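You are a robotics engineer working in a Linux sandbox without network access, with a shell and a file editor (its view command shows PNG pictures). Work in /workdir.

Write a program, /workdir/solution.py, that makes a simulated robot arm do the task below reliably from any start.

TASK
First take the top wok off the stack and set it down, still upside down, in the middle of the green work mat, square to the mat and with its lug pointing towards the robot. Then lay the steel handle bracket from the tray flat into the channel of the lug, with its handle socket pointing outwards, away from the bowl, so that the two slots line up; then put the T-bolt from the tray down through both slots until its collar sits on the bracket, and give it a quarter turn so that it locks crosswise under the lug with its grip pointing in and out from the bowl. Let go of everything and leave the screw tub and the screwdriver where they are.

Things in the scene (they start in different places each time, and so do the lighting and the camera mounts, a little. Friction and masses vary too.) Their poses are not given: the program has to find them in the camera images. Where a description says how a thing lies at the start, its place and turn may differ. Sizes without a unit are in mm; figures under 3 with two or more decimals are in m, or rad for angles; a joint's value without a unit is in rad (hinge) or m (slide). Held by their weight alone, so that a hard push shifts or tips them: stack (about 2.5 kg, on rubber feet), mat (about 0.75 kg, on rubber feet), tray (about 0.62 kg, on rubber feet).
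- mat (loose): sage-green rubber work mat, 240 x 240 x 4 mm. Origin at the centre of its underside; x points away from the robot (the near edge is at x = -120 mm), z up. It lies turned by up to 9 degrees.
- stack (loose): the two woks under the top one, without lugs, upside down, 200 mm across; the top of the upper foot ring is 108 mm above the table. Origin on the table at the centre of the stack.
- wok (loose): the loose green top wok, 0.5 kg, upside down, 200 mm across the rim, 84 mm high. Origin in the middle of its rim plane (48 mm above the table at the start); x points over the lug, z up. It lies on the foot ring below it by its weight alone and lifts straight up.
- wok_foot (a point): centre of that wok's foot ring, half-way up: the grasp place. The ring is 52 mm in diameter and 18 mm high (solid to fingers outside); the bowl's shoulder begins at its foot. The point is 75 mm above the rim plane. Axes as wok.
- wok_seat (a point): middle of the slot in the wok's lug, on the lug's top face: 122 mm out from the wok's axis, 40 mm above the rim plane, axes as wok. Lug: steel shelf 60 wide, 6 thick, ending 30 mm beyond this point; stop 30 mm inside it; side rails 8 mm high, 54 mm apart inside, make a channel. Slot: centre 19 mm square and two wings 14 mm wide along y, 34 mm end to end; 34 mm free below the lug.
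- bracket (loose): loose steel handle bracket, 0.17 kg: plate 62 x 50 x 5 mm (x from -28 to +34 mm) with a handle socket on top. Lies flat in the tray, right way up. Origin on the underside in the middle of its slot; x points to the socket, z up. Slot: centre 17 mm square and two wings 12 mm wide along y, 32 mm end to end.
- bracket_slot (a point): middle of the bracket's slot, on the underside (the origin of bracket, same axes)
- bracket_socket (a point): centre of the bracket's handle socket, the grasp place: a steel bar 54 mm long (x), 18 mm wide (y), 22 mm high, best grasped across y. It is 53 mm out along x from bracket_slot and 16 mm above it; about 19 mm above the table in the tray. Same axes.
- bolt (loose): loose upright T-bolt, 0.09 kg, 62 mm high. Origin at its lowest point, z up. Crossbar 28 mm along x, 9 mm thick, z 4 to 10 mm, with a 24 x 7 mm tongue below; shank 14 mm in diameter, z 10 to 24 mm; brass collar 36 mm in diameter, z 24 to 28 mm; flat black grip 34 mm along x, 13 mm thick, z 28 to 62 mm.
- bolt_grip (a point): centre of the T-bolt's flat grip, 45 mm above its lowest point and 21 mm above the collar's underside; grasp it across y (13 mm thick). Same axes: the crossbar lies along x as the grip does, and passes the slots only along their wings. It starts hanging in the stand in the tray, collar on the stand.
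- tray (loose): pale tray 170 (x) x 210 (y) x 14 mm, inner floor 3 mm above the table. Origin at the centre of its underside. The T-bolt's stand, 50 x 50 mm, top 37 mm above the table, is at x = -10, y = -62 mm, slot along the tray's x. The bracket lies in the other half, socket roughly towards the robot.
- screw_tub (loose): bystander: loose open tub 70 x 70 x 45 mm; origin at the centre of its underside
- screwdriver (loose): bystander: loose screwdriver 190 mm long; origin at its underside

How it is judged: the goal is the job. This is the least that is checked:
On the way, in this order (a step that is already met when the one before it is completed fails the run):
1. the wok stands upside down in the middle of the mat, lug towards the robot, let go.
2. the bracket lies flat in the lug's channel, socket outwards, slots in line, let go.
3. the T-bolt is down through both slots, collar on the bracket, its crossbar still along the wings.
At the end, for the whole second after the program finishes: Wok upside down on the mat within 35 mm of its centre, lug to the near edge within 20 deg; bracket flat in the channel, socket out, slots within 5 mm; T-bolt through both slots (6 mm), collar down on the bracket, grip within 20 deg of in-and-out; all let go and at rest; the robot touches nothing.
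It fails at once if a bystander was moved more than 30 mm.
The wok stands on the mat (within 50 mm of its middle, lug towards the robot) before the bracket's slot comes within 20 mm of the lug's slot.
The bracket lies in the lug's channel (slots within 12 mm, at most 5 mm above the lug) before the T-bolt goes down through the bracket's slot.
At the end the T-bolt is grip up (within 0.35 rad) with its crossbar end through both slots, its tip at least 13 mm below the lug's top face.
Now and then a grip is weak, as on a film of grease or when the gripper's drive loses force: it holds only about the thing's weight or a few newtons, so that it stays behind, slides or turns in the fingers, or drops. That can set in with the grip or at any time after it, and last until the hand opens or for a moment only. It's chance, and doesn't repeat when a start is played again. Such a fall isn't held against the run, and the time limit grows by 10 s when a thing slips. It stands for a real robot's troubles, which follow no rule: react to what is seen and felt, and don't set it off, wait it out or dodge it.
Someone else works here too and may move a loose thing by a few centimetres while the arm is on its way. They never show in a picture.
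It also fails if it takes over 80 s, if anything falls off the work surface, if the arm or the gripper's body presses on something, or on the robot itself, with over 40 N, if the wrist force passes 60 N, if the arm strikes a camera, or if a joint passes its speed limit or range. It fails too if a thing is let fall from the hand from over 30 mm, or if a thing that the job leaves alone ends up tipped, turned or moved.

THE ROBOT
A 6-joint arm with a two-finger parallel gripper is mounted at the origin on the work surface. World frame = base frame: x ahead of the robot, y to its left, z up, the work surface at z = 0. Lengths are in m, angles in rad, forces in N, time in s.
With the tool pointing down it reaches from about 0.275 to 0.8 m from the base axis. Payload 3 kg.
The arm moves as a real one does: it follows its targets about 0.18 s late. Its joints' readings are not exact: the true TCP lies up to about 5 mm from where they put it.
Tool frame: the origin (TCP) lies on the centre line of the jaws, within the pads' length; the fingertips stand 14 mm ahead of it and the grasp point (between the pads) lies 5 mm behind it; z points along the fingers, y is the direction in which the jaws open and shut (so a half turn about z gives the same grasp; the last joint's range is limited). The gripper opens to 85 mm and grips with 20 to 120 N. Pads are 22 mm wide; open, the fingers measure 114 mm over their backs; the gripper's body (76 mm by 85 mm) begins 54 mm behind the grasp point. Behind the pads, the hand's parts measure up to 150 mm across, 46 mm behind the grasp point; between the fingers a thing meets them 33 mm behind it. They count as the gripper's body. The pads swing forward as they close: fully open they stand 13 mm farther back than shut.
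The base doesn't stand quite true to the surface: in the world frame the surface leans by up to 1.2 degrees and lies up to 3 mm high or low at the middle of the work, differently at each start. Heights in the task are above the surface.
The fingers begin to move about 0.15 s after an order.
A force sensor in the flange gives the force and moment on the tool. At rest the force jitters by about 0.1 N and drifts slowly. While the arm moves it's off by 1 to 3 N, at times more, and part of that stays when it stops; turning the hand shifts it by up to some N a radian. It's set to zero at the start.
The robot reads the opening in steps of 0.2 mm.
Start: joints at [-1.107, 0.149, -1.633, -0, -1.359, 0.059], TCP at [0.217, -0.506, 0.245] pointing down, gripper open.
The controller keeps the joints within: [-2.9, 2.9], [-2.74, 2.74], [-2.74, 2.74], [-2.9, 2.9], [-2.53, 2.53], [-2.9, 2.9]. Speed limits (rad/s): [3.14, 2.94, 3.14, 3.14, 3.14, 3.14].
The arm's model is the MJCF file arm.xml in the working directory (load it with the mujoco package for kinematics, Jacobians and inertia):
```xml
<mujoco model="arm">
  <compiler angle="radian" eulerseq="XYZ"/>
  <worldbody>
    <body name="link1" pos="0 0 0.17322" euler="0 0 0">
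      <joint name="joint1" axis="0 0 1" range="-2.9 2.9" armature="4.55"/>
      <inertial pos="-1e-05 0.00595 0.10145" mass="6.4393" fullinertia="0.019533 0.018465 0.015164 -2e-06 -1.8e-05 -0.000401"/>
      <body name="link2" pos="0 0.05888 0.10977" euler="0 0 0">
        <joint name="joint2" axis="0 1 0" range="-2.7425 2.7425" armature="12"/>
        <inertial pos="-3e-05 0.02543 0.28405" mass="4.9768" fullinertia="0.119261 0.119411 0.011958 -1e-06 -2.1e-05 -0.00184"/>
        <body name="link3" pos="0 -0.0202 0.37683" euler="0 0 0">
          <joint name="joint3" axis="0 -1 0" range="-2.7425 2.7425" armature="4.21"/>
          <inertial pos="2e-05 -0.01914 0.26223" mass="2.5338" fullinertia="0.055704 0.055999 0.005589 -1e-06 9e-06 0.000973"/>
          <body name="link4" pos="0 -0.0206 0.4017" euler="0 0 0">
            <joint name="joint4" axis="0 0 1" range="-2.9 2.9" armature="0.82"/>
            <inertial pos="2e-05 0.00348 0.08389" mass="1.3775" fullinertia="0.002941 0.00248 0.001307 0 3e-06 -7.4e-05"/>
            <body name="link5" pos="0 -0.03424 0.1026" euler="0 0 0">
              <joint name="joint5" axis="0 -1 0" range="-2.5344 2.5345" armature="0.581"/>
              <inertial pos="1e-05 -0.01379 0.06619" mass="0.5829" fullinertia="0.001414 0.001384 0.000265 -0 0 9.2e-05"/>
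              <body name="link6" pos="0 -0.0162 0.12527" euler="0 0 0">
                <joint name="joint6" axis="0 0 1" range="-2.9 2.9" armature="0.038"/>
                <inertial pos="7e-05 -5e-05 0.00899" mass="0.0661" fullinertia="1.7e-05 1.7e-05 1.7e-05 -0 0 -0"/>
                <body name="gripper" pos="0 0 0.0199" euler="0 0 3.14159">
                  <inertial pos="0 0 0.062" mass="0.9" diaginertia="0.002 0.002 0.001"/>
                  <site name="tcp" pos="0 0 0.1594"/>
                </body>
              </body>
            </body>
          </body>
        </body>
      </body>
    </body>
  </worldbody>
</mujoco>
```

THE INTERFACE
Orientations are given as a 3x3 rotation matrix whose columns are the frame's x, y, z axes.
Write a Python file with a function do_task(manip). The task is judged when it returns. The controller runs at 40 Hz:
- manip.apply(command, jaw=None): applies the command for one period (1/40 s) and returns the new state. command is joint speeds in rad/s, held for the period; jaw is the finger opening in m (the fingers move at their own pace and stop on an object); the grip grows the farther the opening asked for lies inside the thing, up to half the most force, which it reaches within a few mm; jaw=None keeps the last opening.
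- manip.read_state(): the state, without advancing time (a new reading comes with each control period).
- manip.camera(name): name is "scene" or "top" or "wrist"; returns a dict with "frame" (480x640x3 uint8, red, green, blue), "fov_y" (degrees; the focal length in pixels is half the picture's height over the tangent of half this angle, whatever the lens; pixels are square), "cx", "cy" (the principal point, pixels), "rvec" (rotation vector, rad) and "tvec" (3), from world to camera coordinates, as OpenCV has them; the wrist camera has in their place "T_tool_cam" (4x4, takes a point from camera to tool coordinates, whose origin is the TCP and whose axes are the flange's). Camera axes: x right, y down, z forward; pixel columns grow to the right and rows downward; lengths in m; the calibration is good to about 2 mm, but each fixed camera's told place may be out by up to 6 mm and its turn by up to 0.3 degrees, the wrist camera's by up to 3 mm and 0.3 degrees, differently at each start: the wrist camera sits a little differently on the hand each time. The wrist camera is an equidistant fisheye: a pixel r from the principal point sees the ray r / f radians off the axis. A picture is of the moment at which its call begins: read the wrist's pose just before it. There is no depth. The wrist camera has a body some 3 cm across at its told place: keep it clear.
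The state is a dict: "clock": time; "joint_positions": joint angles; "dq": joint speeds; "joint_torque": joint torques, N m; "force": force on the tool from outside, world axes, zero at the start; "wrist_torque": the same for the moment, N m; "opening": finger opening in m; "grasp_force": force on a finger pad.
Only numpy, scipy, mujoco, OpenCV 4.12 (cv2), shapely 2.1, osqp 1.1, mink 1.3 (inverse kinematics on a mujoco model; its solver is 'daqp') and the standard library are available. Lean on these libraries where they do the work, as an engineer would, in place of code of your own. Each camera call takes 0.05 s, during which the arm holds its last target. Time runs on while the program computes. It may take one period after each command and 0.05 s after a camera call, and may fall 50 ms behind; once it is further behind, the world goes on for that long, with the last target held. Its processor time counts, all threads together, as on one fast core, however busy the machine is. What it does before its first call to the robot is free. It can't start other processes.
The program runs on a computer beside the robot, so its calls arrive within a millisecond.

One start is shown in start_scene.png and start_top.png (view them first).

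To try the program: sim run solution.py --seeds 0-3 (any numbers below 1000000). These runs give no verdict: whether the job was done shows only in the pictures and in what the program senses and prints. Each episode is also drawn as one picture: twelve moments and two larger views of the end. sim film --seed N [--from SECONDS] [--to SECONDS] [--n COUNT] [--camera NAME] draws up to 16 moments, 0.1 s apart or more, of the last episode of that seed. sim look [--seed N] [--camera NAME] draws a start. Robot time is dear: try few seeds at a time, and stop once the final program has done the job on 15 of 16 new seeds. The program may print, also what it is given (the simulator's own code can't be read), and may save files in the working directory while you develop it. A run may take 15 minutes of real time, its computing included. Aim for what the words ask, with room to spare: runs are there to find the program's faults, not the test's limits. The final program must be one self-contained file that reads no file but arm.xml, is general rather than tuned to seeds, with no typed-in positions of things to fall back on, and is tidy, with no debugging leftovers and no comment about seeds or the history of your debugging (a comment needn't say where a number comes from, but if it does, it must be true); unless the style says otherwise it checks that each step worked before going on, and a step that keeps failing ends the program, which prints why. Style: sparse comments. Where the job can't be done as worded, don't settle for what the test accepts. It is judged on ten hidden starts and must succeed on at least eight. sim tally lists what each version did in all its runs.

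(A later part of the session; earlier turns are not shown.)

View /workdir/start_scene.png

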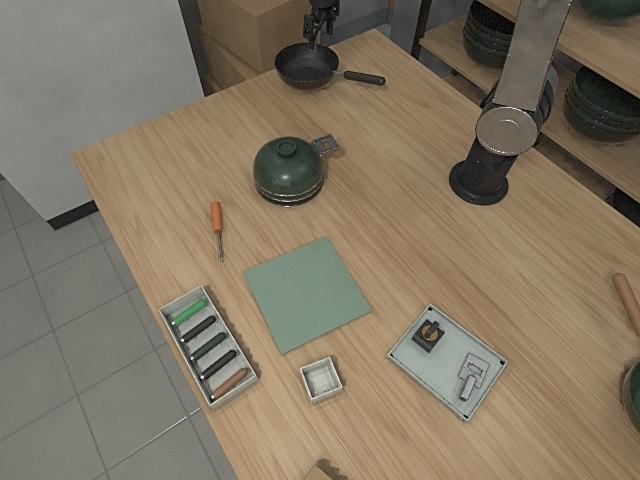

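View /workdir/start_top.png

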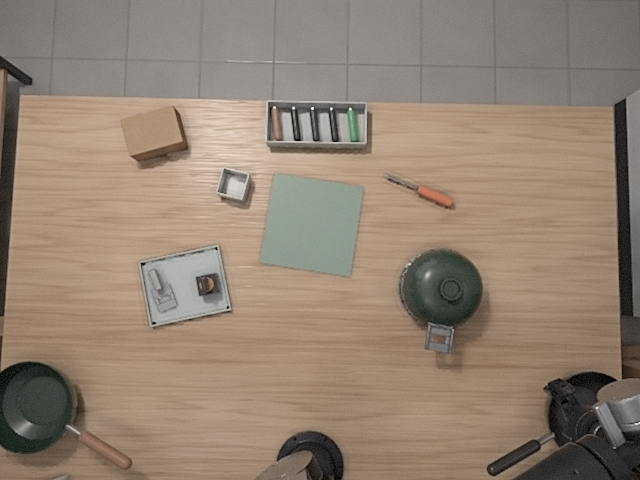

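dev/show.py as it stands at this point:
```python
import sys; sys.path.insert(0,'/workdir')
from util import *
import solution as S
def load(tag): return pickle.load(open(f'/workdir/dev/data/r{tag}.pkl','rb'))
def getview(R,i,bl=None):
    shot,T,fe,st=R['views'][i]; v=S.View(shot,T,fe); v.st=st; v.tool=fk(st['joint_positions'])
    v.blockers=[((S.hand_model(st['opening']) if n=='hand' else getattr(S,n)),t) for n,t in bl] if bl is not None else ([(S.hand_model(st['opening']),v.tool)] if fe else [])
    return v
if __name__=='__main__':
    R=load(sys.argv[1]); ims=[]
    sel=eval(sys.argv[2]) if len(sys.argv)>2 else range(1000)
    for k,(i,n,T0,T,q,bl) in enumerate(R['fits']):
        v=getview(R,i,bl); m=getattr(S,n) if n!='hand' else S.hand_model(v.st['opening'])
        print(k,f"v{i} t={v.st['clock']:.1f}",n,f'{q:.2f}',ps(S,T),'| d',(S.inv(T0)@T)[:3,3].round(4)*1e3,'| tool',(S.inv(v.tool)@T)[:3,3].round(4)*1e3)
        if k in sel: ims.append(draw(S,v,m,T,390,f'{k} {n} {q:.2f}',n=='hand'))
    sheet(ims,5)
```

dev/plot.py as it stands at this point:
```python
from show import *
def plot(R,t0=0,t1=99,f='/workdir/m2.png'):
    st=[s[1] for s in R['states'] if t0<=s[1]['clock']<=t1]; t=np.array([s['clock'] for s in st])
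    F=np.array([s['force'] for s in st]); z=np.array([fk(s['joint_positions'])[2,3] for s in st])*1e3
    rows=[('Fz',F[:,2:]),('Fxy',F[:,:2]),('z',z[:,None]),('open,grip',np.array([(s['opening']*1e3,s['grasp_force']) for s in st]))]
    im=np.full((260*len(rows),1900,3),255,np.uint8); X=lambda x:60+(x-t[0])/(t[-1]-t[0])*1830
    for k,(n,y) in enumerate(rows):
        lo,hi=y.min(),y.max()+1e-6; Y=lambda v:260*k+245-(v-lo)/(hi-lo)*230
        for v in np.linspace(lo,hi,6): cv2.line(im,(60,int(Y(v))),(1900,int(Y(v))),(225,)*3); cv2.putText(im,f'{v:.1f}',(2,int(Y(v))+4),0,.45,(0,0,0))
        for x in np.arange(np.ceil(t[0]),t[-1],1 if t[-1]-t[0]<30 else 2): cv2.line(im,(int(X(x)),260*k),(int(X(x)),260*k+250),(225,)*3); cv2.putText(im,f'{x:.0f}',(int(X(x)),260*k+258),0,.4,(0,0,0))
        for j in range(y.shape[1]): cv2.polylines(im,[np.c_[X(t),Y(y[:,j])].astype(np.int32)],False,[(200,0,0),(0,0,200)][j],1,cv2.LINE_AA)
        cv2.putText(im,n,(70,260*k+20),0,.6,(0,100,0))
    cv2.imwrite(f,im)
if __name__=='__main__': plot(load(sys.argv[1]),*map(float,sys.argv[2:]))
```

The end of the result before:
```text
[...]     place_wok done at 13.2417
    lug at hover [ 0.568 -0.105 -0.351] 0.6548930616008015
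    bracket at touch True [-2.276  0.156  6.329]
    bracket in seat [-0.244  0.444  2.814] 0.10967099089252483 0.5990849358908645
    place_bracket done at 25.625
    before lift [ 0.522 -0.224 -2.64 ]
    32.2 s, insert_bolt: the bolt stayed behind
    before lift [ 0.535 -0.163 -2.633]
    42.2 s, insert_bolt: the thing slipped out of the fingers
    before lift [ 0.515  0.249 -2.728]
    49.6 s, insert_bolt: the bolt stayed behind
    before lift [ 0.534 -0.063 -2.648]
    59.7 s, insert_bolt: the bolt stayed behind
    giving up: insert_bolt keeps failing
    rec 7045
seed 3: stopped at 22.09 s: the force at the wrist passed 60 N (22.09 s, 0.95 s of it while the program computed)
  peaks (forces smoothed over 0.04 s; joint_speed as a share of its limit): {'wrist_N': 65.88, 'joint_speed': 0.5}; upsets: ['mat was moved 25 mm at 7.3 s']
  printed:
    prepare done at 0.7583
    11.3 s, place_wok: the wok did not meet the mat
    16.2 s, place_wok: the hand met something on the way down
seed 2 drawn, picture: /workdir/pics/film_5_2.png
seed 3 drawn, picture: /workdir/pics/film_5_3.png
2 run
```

```bash
cd /workdir/dev; python show.py 7045 "range(4,60)" | cut -c1-190; python plot.py 7045 0 45
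```

View /workdir/m2.png

View /workdir/pics/film_5_3.png

```text
0 v0 t=0.0 MAT 0.79 [576.0394 -79.0671   8.0759] yaw -3.3 n [-0.0051  0.0013] | d [0.1 1.9 8.1] | tool [-250.  -498.3  237. ]
1 v0 t=0.0 TRAY 0.71 [ 434.8044 -387.9742   -2.656 ] yaw -35.7 n [-0.0007 -0.0058] | d [-3.  -6.2 -2.7] | tool [ -21.6 -246.8  247.4]
2 v0 t=0.0 FAR_WOK 0.78 [572.7856 294.9746  49.2518] yaw 153.9 n [-0.0043 -0.0117] | d [ 4.7 14.1  1.3] | tool [-595.1 -642.6  196.2]
3 v1 t=0.6 hand 0.49 [ 214.5976 -502.3676  245.7368] yaw -66.8 n [-0.0244  0.0559] | d [-3.5  0.6 -1. ] | tool [-3.5  0.6 -1. ]
4 v2 t=3.1 LUG 0.71 [451.2635 347.4494  90.4118] yaw 154.4 n [ 0.043  -0.0708] | d [10.2  6.3  1.2] | tool [ 76.6  93.9 119.5]
5 v2 t=3.1 WOK 0.70 [560.8389 295.0893  48.6917] yaw 154.4 n [ 0.5618 -0.3385] | d [ 0.5 -0.1 -1.6] | tool [ 75.5 -27.5 161.4]
6 v3 t=4.2 LUG 0.92 [451.8479 347.7757  89.8029] yaw 154.6 n [ 0.8618 -0.7714] | d [-0.5 -0.5 -0.3] | tool [  1.  120.4  69.9]
7 v3 t=4.2 WOK 0.91 [561.7333 296.0397  48.284 ] yaw 154.6 n [ 0.4378 -0.7968] | d [-0.2 -0.1  0.8] | tool [  0.4  -1.  111.4]
8 v4 t=6.5 WOK 0.90 [560.2098 295.6104  57.1428] yaw 154.7 n [ 0.5936 -0.8233] | d [1.  0.2 0.1] | tool [ 0.2  1.2 81.7]
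9 v5 t=9.5 WOK 0.88 [575.5731 -79.5701  47.5443] yaw 176.9 n [ 0.8496 -0.457 ] | d [ 0.   0.1 -0.1] | tool [ 0.4  1.2 81.8]
10 v5 t=9.5 MAT 0.72 [578.4753 -84.2437   7.4511] yaw -3.2 n [ 0.1785 -0.6045] | d [ 2.7 -5.  -0.6] | tool [  4.8  -1.9 121.9]
11 v6 t=13.2 LUG 0.82 [457.3753 -77.5738  40.8433] yaw 176.7 n [ 0.5177 -0.3074] | d [-0.1 -0.2  0.6] | tool [  0.1 123.2  99.2]
12 v6 t=13.2 WOK 0.81 [578.4215 -83.7231  -1.1361] yaw 176.8 n [ 0.5999 -0.7414] | d [ 0.4 -0.7 -0.9] | tool [ -1.3   2.8 143.4]
13 v6 t=13.2 MAT 0.68 [586.3156 -86.3426  -2.7167] yaw -3.1 n [0.4247 0.8272] | d [  8.   -1.8 -10.1] | tool [  0.8  -5.2 145.2]
14 v6 t=13.2 MAT 0.63 [586.013  -87.1967  -2.2049] yaw -2.5 n [1.1407 0.43  ] | d [ 7.7 -2.6 -9.6] | tool [  1.7  -4.9 144.6]
15 v7 t=15.0 BRACKET 0.68 [ 471.7433 -368.3865   -6.0906] yaw 160.8 n [-0.4558  0.0655] | d [18.6 17.5 -6.4] | tool [ 86.2 -18.3 178. ]
16 v8 t=16.4 BRACKET 0.78 [ 472.1882 -367.6463   -6.7093] yaw 160.9 n [-0.4643 -0.3784] | d [-0.2 -0.8 -0.6] | tool [ 40.9  -2.3 105. ]
17 v9 t=19.4 BRACKET 0.85 [ 470.2414 -366.3781    6.0972] yaw 160.8 n [ 1.4111 -0.9211] | d [ 0.6 -0.1  0.3] | tool [39.2 -0.1 24.2]
18 v10 t=21.4 BRACKET 0.89 [ 433.6266 -141.8432   88.6692] yaw 176.6 n [ 1.6443 -0.2542] | d [-0.  -0.   0.5] | tool [39.2 -0.2 23.7]
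19 v10 t=21.4 LUG 0.86 [459.0145 -78.0136  40.8852] yaw 176.7 n [0.132  0.1626] | d [-2.   0.6  0.7] | tool [ 60.9 -65.4  71.5]
20 v11 t=22.8 BRACKET 0.83 [459.1605 -77.6333  64.5994] yaw 176.8 n [-1.3899 -0.5664] | d [-0.1 -0.1  0.6] | tool [39.4 -0.3 23.1]
21 v11 t=22.8 LUG 0.65 [458.4532 -77.8766  40.5355] yaw 176.5 n [0.1335 0.1626] | d [ 0.6 -0.1 -0.4] | tool [38.  -0.  47.2]
22 v12 t=25.4 BRACKET 0.73 [459.9977 -78.5712  43.2946] yaw 176.6 n [-0.5281 -0.2828] | d [ 1.3  0.4 -3.9] | tool [39.6 -0.9 72.2]
23 v12 t=25.4 LUG 0.70 [459.7749 -78.1211  40.4801] yaw 176.5 n [0.1319 0.1668] | d [-0.8  0.1 -0.4] | tool [39.4 -1.4 75. ]
24 v13 t=27.1 HANGING_BOLT 0.90 [ 386.0907 -431.3645    2.9814] yaw -35.3 n [-0.3258 -0.3635] | d [-4.3 -1.7 -7.4] | tool [ 45.5   2.9 123.8]
25 v13 t=27.1 BOLT 0.89 [ 386.1849 -431.1995    3.6841] yaw -35.0 n [-0.3438 -0.5949] | d [-0.   0.2  0.7] | tool [ 45.5   2.7 123.1]
26 v14 t=28.0 HANGING_BOLT 0.79 [ 385.9377 -430.8682    2.9238] yaw -35.5 n [ 0.4434 -0.8681] | d [-0.4  0.3 -0.1] | tool [ 0.  -1.5 89.7]
27 v15 t=32.2 BOLT 0.57 [ 386.2993 -430.6595   34.525 ] yaw -35.5 n [ 1.1786 -0.8972] | d [-0.5  0.1  0.3] | tool [-0.4 -0.1 54.9]
28 v15 t=32.2 BOLT 0.48 [ 393.9307 -436.3276   37.2714] yaw -35.5 n [-11.9824   8.4897] | d [-5.6 -0.1  0.6] | tool [ 9.1  0.1 52.2]
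29 v15 t=32.2 BOLT 0.54 [ 392.2955 -435.0016   35.0871] yaw -35.5 n [-7.3247  5.169 ] | d [-0.6  0.  -1.6] | tool [ 7.  -0.  54.4]
30 v15 t=32.2 BOLT 0.65 [ 386.8215 -431.1169   36.6986] yaw -35.5 n [ 1.1313 -0.8654] | d [0.3 0.  0.5] | tool [ 0.3 -0.  52.7]
31 v15 t=32.2 BOLT 0.61 [ 384.3806 -429.3138   36.1266] yaw -35.5 n [ 6.1845 -4.4714] | d [4.7 0.1 0.1] | tool [-2.7 -0.1 53.3]
32 v15 t=32.2 BOLT 0.35 [ 373.4424 -421.5268   38.575 ] yaw -35.5 n [12.9834 -9.3138] | d [-1.5  0.1 -0.1] | tool [-16.2  -0.1  50.8]
33 v15 t=32.2 BOLT 0.45 [ 392.917  -435.6877   33.0654] yaw -35.5 n [-12.1309   8.5957] | d [-6.8 -0.2  0.7] | tool [ 7.9  0.2 56.4]
34 v15 t=32.2 BOLT 0.57 [ 391.5701 -434.3669   31.693 ] yaw -35.5 n [-7.4311  5.2435] | d [-1.5  0.1 -0.8] | tool [ 6.  -0.1 57.8]
35 v15 t=32.2 BOLT 0.55 [ 385.8413 -430.3085   32.6682] yaw -35.5 n [ 0.9954 -0.7658] | d [-1.   0.1  0.5] | tool [-1.  -0.1 56.8]
36 v15 t=32.2 BOLT 0.59 [ 383.4332 -428.6663   32.5434] yaw -35.5 n [ 6.252  -4.5173] | d [3.5 0.1 0.3] | tool [-3.9 -0.1 56.9]
37 v15 t=32.2 BOLT 0.65 [ 379.9998 -426.1877   32.7381] yaw -35.5 n [12.9047 -9.2628] | d [6.7 0.1 0.4] | tool [-8.1 -0.1 56.7]
38 v15 t=32.2 BOLT 0.51 [ 393.7798 -435.9594   28.8166] yaw -37.6 n [-12.8403   9.0962] | d [-6.1  0.1  0.2] | tool [ 8.8 -0.1 60.6]
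39 v15 t=32.2 BOLT 0.68 [ 390.6736 -433.8494   28.0597] yaw -35.5 n [-7.661   5.4076] | d [-2.5  0.  -0.3] | tool [ 5.  -0.  61.4]
40 v15 t=32.2 BOLT 0.55 [ 384.8805 -429.4911   28.6072] yaw -35.5 n [ 0.761  -0.6024] | d [-2.2  0.2  0.4] | tool [-2.2 -0.2 60.8]
41 v15 t=32.2 BOLT 0.54 [ 382.3397 -427.7694   28.5583] yaw -37.5 n [ 6.8385 -4.9543] | d [2.1 0.1 0.1] | tool [-5.3 -0.1 60.9]
42 v15 t=32.2 BOLT 0.63 [ 379.1696 -425.7058   29.4013] yaw -35.5 n [12.8447 -9.2194] | d [ 5.6 -0.   0.7] | tool [-9.1  0.  60. ]
43 v15 t=32.2 BOLT 0.48 [ 392.9316 -435.3073   25.3387] yaw -35.5 n [-12.8208   9.0886] | d [-7.   0.2  1. ] | tool [ 7.7 -0.2 64.1]
44 v15 t=32.2 BOLT 0.61 [ 389.9231 -433.2781   24.5735] yaw -35.5 n [-7.9051  5.5814] | d [-3.3  0.1  0.3] | tool [ 4.1 -0.1 64.9]
45 v15 t=32.2 BOLT 0.51 [ 384.0164 -428.3597   24.2073] yaw -35.5 n [ 0.4446 -0.3786] | d [-3.6  0.6  0. ] | tool [-3.6 -0.6 65.2]
46 v15 t=32.2 BOLT 0.49 [ 381.6418 -427.1689   25.0434] yaw -33.5 n [ 6.4559 -4.663 ] | d [1.1 0.2 0.5] | tool [-6.2 -0.2 64.4]
47 v15 t=32.2 BOLT 0.60 [ 378.3675 -424.8148   25.5811] yaw -37.6 n [13.218  -9.5141] | d [4.4 0.2 0.6] | tool [-10.3  -0.2  63.8]
48 v15 t=32.2 BOLT 0.24 [ 393.9953 -436.1361   21.1839] yaw -35.5 n [-12.8767   9.1287] | d [-5.7  0.1  0.5] | tool [ 9.  -0.1 68.3]
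49 v15 t=32.2 BOLT 0.59 [ 388.9858 -432.6478   20.8626] yaw -37.5 n [-7.6542  5.4607] | d [-4.4  0.   0.8] | tool [ 2.9 -0.  68.6]
50 v15 t=32.2 BOLT 0.42 [ 383.0645 -428.062    20.7861] yaw -33.5 n [ 0.2001 -0.1861] | d [-4.6  0.3  0.6] | tool [-4.6 -0.3 68.7]
51 v15 t=32.2 BOLT 0.39 [ 380.5714 -426.3796   21.2067] yaw -33.5 n [ 6.531  -4.7099] | d [-0.2  0.2  0.5] | tool [-7.6 -0.2 68.2]
52 v15 t=32.2 BOLT 0.51 [ 377.2249 -424.3633   21.6697] yaw -35.5 n [13.2037 -9.4784] | d [ 3.2 -0.1  0.3] | tool [-11.5   0.1  67.8]
53 v16 t=37.4 HANGING_BOLT 0.92 [ 386.208  -431.5039    3.5064] yaw -35.5 n [-0.4471 -0.253 ] | d [-4.1 -1.7 -6.8] | tool [ 45.3   2.1 123.1]
54 v16 t=37.4 BOLT 0.90 [ 386.2078 -431.3775    3.7932] yaw -35.5 n [-0.4294 -0.4041] | d [-0.1  0.1  0.3] | tool [ 45.2   2.  122.8]
55 v17 t=38.3 HANGING_BOLT 0.79 [ 385.9253 -430.823     2.718 ] yaw -35.6 n [ 0.3388 -0.9686] | d [-0.6  0.4 -0.8] | tool [-0.4 -1.5 90.4]
56 v18 t=44.3 HANGING_BOLT 0.66 [ 385.4588 -432.2575    3.3767] yaw -35.6 n [-0.646  -0.8076] | d [-4.3 -2.8 -7. ] | tool [ 45.1   3.2 123.3]
57 v18 t=44.3 HANGING_BOLT 0.66 [ 385.4588 -432.2575    3.3767] yaw -35.6 n [-0.646  -0.8076] | d [-4.3 -2.8 -7. ] | tool [ 45.1   3.2 123.3]
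58 v18 t=44.3 BOLT 0.88 [ 384.625  -432.2447    3.1822] yaw -35.0 n [ 0.056  -0.9123] | d [-0.7 -0.5 -0.2] | tool [ 44.4   3.6 123.5]
59 v19 t=45.4 HANGING_BOLT 0.60 [ 385.4756 -432.0445    3.7246] yaw -35.2 n [-0.1011 -1.0652] | d [-0.1  0.2  0.3] | tool [ 0.2 -1.4 89.3]
60 v19 t=45.4 HANGING_BOLT 0.61 [ 385.4756 -432.0041    3.6657] yaw -35.2 n [-0.1099 -1.097 ] | d [-0.1  0.2  0.3] | tool [ 0.2 -1.4 89.4]
61 v20 t=49.6 BOLT 0.61 [ 385.5415 -431.7232   35.1371] yaw -35.2 n [ 1.26   -0.9226] | d [-0.8  0.1  0.2] | tool [-0.7 -0.1 55.1]
62 v20 t=49.6 BOLT 0.47 [ 393.3164 -437.5894   37.9139] yaw -33.1 n [-12.7703   8.9802] | d [-5.7 -0.2  0.5] | tool [ 9.1  0.2 52.3]
63 v20 t=49.6 BOLT 0.49 [ 391.7465 -436.5524   36.8241] yaw -35.2 n [-7.5596  5.2951] | d [-0.3 -0.2 -0.6] | tool [ 7.2  0.2 53.4]
64 v20 t=49.6 BOLT 0.61 [ 385.8882 -431.9243   36.6324] yaw -35.2 n [ 1.3719 -0.9982] | d [-0.3  0.2 -0.3] | tool [-0.3 -0.2 53.6]
65 v20 t=49.6 BOLT 0.70 [ 383.4494 -430.2143   36.7983] yaw -35.2 n [ 6.4182 -4.5541] | d [ 4.2  0.2 -0.1] | tool [-3.2 -0.2 53.4]
66 v20 t=49.6 BOLT 0.32 [ 372.0153 -422.9501   39.6574] yaw -35.2 n [13.2342 -9.3627] | d [-2.2 -0.5  0.1] | tool [-16.8   0.5  50.5]
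67 v20 t=49.6 BOLT 0.52 [ 392.446  -436.5634   32.7122] yaw -35.2 n [-11.6507   8.1787] | d [-7.3  0.1 -0.3] | tool [ 7.8 -0.1 57.5]
68 v20 t=49.6 BOLT 0.52 [ 390.9206 -435.6836   32.9073] yaw -35.2 n [-7.7712  5.4442] | d [-1.5 -0.  -0.4] | tool [ 6.   0.  57.3]
69 v20 t=49.6 BOLT 0.60 [ 385.1504 -431.4587   33.473 ] yaw -35.2 n [ 1.1174 -0.8227] | d [-1.1  0.1  0.5] | tool [-1.1 -0.1 56.7]
70 v20 t=49.6 BOLT 0.68 [ 382.7631 -429.7937   33.2604] yaw -35.2 n [ 6.1792 -4.3924] | d [3.4 0.1 0.3] | tool [-4.  -0.1 56.9]
71 v20 t=49.6 BOLT 0.78 [ 379.1623 -427.2597   33.9077] yaw -35.2 n [13.1102 -9.273 ] | d [6.3 0.1 0.7] | tool [-8.5 -0.1 56.3]
72 v20 t=49.6 BOLT 0.46 [ 391.6471 -435.8509   28.7607] yaw -37.2 n [-11.5049   7.9932] | d [-8.3  0.3  0. ] | tool [ 6.7 -0.3 61.5]
73 v20 t=49.6 BOLT 0.54 [ 389.8882 -434.8135   28.6534] yaw -35.2 n [-7.8326  5.4873] | d [-2.8  0.1 -0.4] | tool [ 4.7 -0.1 61.6]
74 v20 t=49.6 BOLT 0.50 [ 384.3193 -430.9414   29.8854] yaw -35.2 n [ 0.7765 -0.5818] | d [-2.1  0.1  0.9] | tool [-2.1 -0.1 60.3]
75 v20 t=49.6 BOLT 0.64 [ 381.7305 -428.9496   29.6711] yaw -37.2 n [ 6.7206 -4.7775] | d [2.  0.2 0.5] | tool [-5.4 -0.2 60.5]
76 v20 t=49.6 BOLT 0.73 [ 378.151  -426.5606   30.1335] yaw -35.2 n [13.2791 -9.3945] | d [5.  0.1 0.5] | tool [-9.7 -0.1 60.1]
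77 v20 t=49.6 BOLT 0.46 [ 391.0237 -435.4881   25.3627] yaw -35.2 n [-11.7195   8.2273] | d [-8.8  0.2  0.8] | tool [ 6.  -0.2 64.9]
78 v20 t=49.6 BOLT 0.46 [ 389.1216 -434.4014   25.3829] yaw -35.2 n [-7.9642  5.5805] | d [-3.6 -0.   0.4] | tool [ 3.8  0.  64.8]
79 v20 t=49.6 BOLT 0.45 [ 383.4319 -430.0599   25.9264] yaw -35.2 n [ 0.4862 -0.3767] | d [-3.4  0.3  1. ] | tool [-3.4 -0.3 64.3]
80 v20 t=49.6 BOLT 0.68 [ 380.8023 -428.2721   25.6792] yaw -37.2 n [ 6.8002 -4.8387] | d [0.8 0.2 0.3] | tool [-6.5 -0.2 64.5]
81 v20 t=49.6 BOLT 0.60 [ 377.478  -425.954    26.3995] yaw -37.3 n [13.3302 -9.4539] | d [4.1 0.2 0.5] | tool [-10.6  -0.2  63.8]
82 v20 t=49.6 BOLT 0.21 [ 393.2831 -437.2957   21.7616] yaw -35.2 n [-12.9884   9.1223] | d [-5.9  0.   0.4] | tool [ 8.9 -0.  68.5]
83 v20 t=49.6 BOLT 0.47 [ 388.1683 -433.5774   21.3173] yaw -37.2 n [-7.6126  5.3869] | d [-4.9  0.1  0.5] | tool [ 2.5 -0.1 68.9]
84 v20 t=49.6 BOLT 0.46 [ 382.3432 -428.7436   21.126 ] yaw -33.2 n [ 1.0134 -0.6903] | d [-5.   0.7  0.2] | tool [-5.  -0.7 69.1]
85 v20 t=49.6 BOLT 0.57 [ 379.7223 -427.6595   22.0892] yaw -35.2 n [ 6.6608 -4.7298] | d [-0.5  0.1  0.6] | tool [-7.8 -0.1 68.1]
86 v20 t=49.6 BOLT 0.54 [ 376.7392 -425.2959   22.6673] yaw -37.2 n [13.0965 -9.2762] | d [3.1 0.3 0.5] | tool [-11.6  -0.3  67.5]
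87 v21 t=54.5 HANGING_BOLT 0.69 [ 385.751  -431.8646    3.6721] yaw -35.6 n [-0.6123 -0.9259] | d [-4.2 -2.3 -6.7] | tool [ 45.1   2.7 122.9]
88 v21 t=54.5 BOLT 0.90 [ 385.0441 -432.055     3.6886] yaw -35.5 n [ 0.0812 -0.8011] | d [-0.5 -0.6  0. ] | tool [ 44.7   3.3 122.9]
89 v22 t=55.4 HANGING_BOLT 0.65 [ 385.9194 -431.1844    3.2872] yaw -35.5 n [-0.2707 -1.6387] | d [-0.3  0.6 -0.4] | tool [ 0.  -1.9 90.1]
90 v22 t=55.4 HANGING_BOLT 0.67 [ 385.7934 -431.1898    3.1797] yaw -35.4 n [-0.119  -1.6586] | d [-0.4  0.6 -0.5] | tool [-0.1 -1.8 90.2]
91 v23 t=59.7 BOLT 0.57 [ 385.8411 -431.011    34.8504] yaw -35.4 n [ 1.2977 -0.9537] | d [-0.7  0.1  0.3] | tool [-0.6 -0.1 54.9]
92 v23 t=59.7 BOLT 0.48 [ 393.5681 -436.8045   36.645 ] yaw -33.3 n [-12.009    8.5515] | d [-6.  -0.2 -0.3] | tool [ 9.   0.2 53.1]
93 v23 t=59.7 BOLT 0.48 [ 392.201  -435.6882   36.013 ] yaw -35.4 n [-7.6729  5.4217] | d [-0.3 -0.1 -1. ] | tool [ 7.3  0.1 53.7]
94 v23 t=59.7 BOLT 0.58 [ 386.179  -431.2752   36.3537] yaw -35.4 n [ 1.3063 -0.9587] | d [-0.2  0.  -0.1] | tool [-0.2 -0.  53.4]
95 v23 t=59.7 BOLT 0.68 [ 383.8008 -429.4559   35.8998] yaw -35.4 n [ 6.4683 -4.6236] | d [ 4.3  0.1 -0.5] | tool [-3.2 -0.1 53.8]
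96 v23 t=59.7 BOLT 0.29 [ 373.8574 -423.0087   38.9189] yaw -35.4 n [12.3776 -8.8195] | d [-0.4 -0.4  0.3] | tool [-15.    0.4  50.8]
97 v23 t=59.7 BOLT 0.48 [ 392.7807 -436.1516   33.0848] yaw -35.4 n [-12.1292   8.5863] | d [-6.8 -0.1  0.4] | tool [ 8.   0.1 56.7]
98 v23 t=59.7 BOLT 0.57 [ 391.4587 -435.0127   32.4903] yaw -35.4 n [-7.8923  5.5767] | d [-1.2  0.1 -0.4] | tool [ 6.3 -0.1 57.3]
99 v23 t=59.7 BOLT 0.56 [ 385.4483 -430.6893   33.0226] yaw -35.4 n [ 1.1948 -0.8764] | d [-1.1  0.1  0.5] | tool [-1.1 -0.1 56.7]
100 v23 t=59.7 BOLT 0.66 [ 383.0155 -428.9524   32.9222] yaw -35.4 n [ 6.4658 -4.6254] | d [3.3 0.1 0.4] | tool [-4.1 -0.1 56.8]
101 v23 t=59.7 BOLT 0.71 [ 379.4457 -426.4097   33.3461] yaw -35.4 n [13.3132 -9.4875] | d [6.3 0.1 0.5] | tool [-8.5 -0.1 56.4]
102 v23 t=59.7 BOLT 0.44 [ 392.0507 -435.4815   28.5816] yaw -33.3 n [-11.6051   8.2861] | d [-7.9  0.   0.2] | tool [ 7.  -0.  61.2]
103 v23 t=59.7 BOLT 0.55 [ 390.6084 -434.3928   28.6663] yaw -35.4 n [-8.2002  5.7956] | d [-2.2  0.1 -0. ] | tool [ 5.2 -0.1 61.1]
104 v23 t=59.7 BOLT 0.47 [ 384.3948 -429.9172   28.9663] yaw -35.4 n [ 0.9056 -0.6762] | d [-2.4  0.1  0.5] | tool [-2.4 -0.1 60.8]
105 v23 t=59.7 BOLT 0.49 [ 383.0713 -428.936    28.4267] yaw -37.4 n [ 5.2357 -3.6746] | d [ 3.4  0.1 -0.1] | tool [-4.1 -0.1 61.3]
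106 v23 t=59.7 BOLT 0.61 [ 378.5545 -425.7501   29.7047] yaw -35.4 n [13.2301 -9.4296] | d [5.1 0.1 0.6] | tool [-9.6 -0.1 60. ]
107 v23 t=59.7 BOLT 0.44 [ 391.4498 -434.8103   24.8515] yaw -35.4 n [-11.6818   8.2684] | d [-8.7  0.2  0.7] | tool [ 6.1 -0.2 64.9]
108 v23 t=59.7 BOLT 0.49 [ 389.5372 -433.5041   24.6472] yaw -35.4 n [-7.9294  5.6031] | d [-3.6  0.2  0.1] | tool [ 3.8 -0.2 65.1]
109 v23 t=59.7 BOLT 0.50 [ 383.8695 -428.7515   24.9607] yaw -33.4 n [ 0.5706 -0.4007] | d [-3.6  0.8  0.5] | tool [-3.6 -0.8 64.8]
110 v23 t=59.7 BOLT 0.50 [ 382.0998 -428.2364   25.3485] yaw -35.4 n [ 5.1586 -3.6913] | d [2.  0.2 0.6] | tool [-5.3 -0.2 64.4]
111 v23 t=59.7 BOLT 0.53 [ 377.7316 -425.4595   25.7288] yaw -35.4 n [13.1983 -9.409 ] | d [ 4.3 -0.1  0.4] | tool [-10.5   0.1  64. ]
112 v23 t=59.7 BOLT 0.23 [ 393.3692 -436.7425   21.3672] yaw -37.5 n [-12.8067   9.0597] | d [-6.  -0.3  0.5] | tool [ 8.8  0.3 68.4]
113 v23 t=59.7 BOLT 0.36 [ 388.5224 -432.7876   20.6032] yaw -37.4 n [-7.5176  5.3615] | d [-4.8  0.2  0.3] | tool [ 2.6 -0.2 69.1]
114 v23 t=59.7 BOLT 0.50 [ 382.997  -427.4339   20.8919] yaw -33.4 n [ 0.3135 -0.2301] | d [-5.   1.3  0.4] | tool [-5.  -1.3 68.8]
115 v23 t=59.7 BOLT 0.48 [ 380.0128 -426.8174   21.7031] yaw -35.4 n [ 6.8103 -4.8691] | d [-0.5  0.1  0.6] | tool [-7.8 -0.1 68. ]
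116 v23 t=59.7 BOLT 0.59 [ 376.886  -424.7868   22.1663] yaw -35.4 n [13.2204 -9.4188] | d [ 3.1 -0.1  0.5] | tool [-11.5   0.1  67.6]
```

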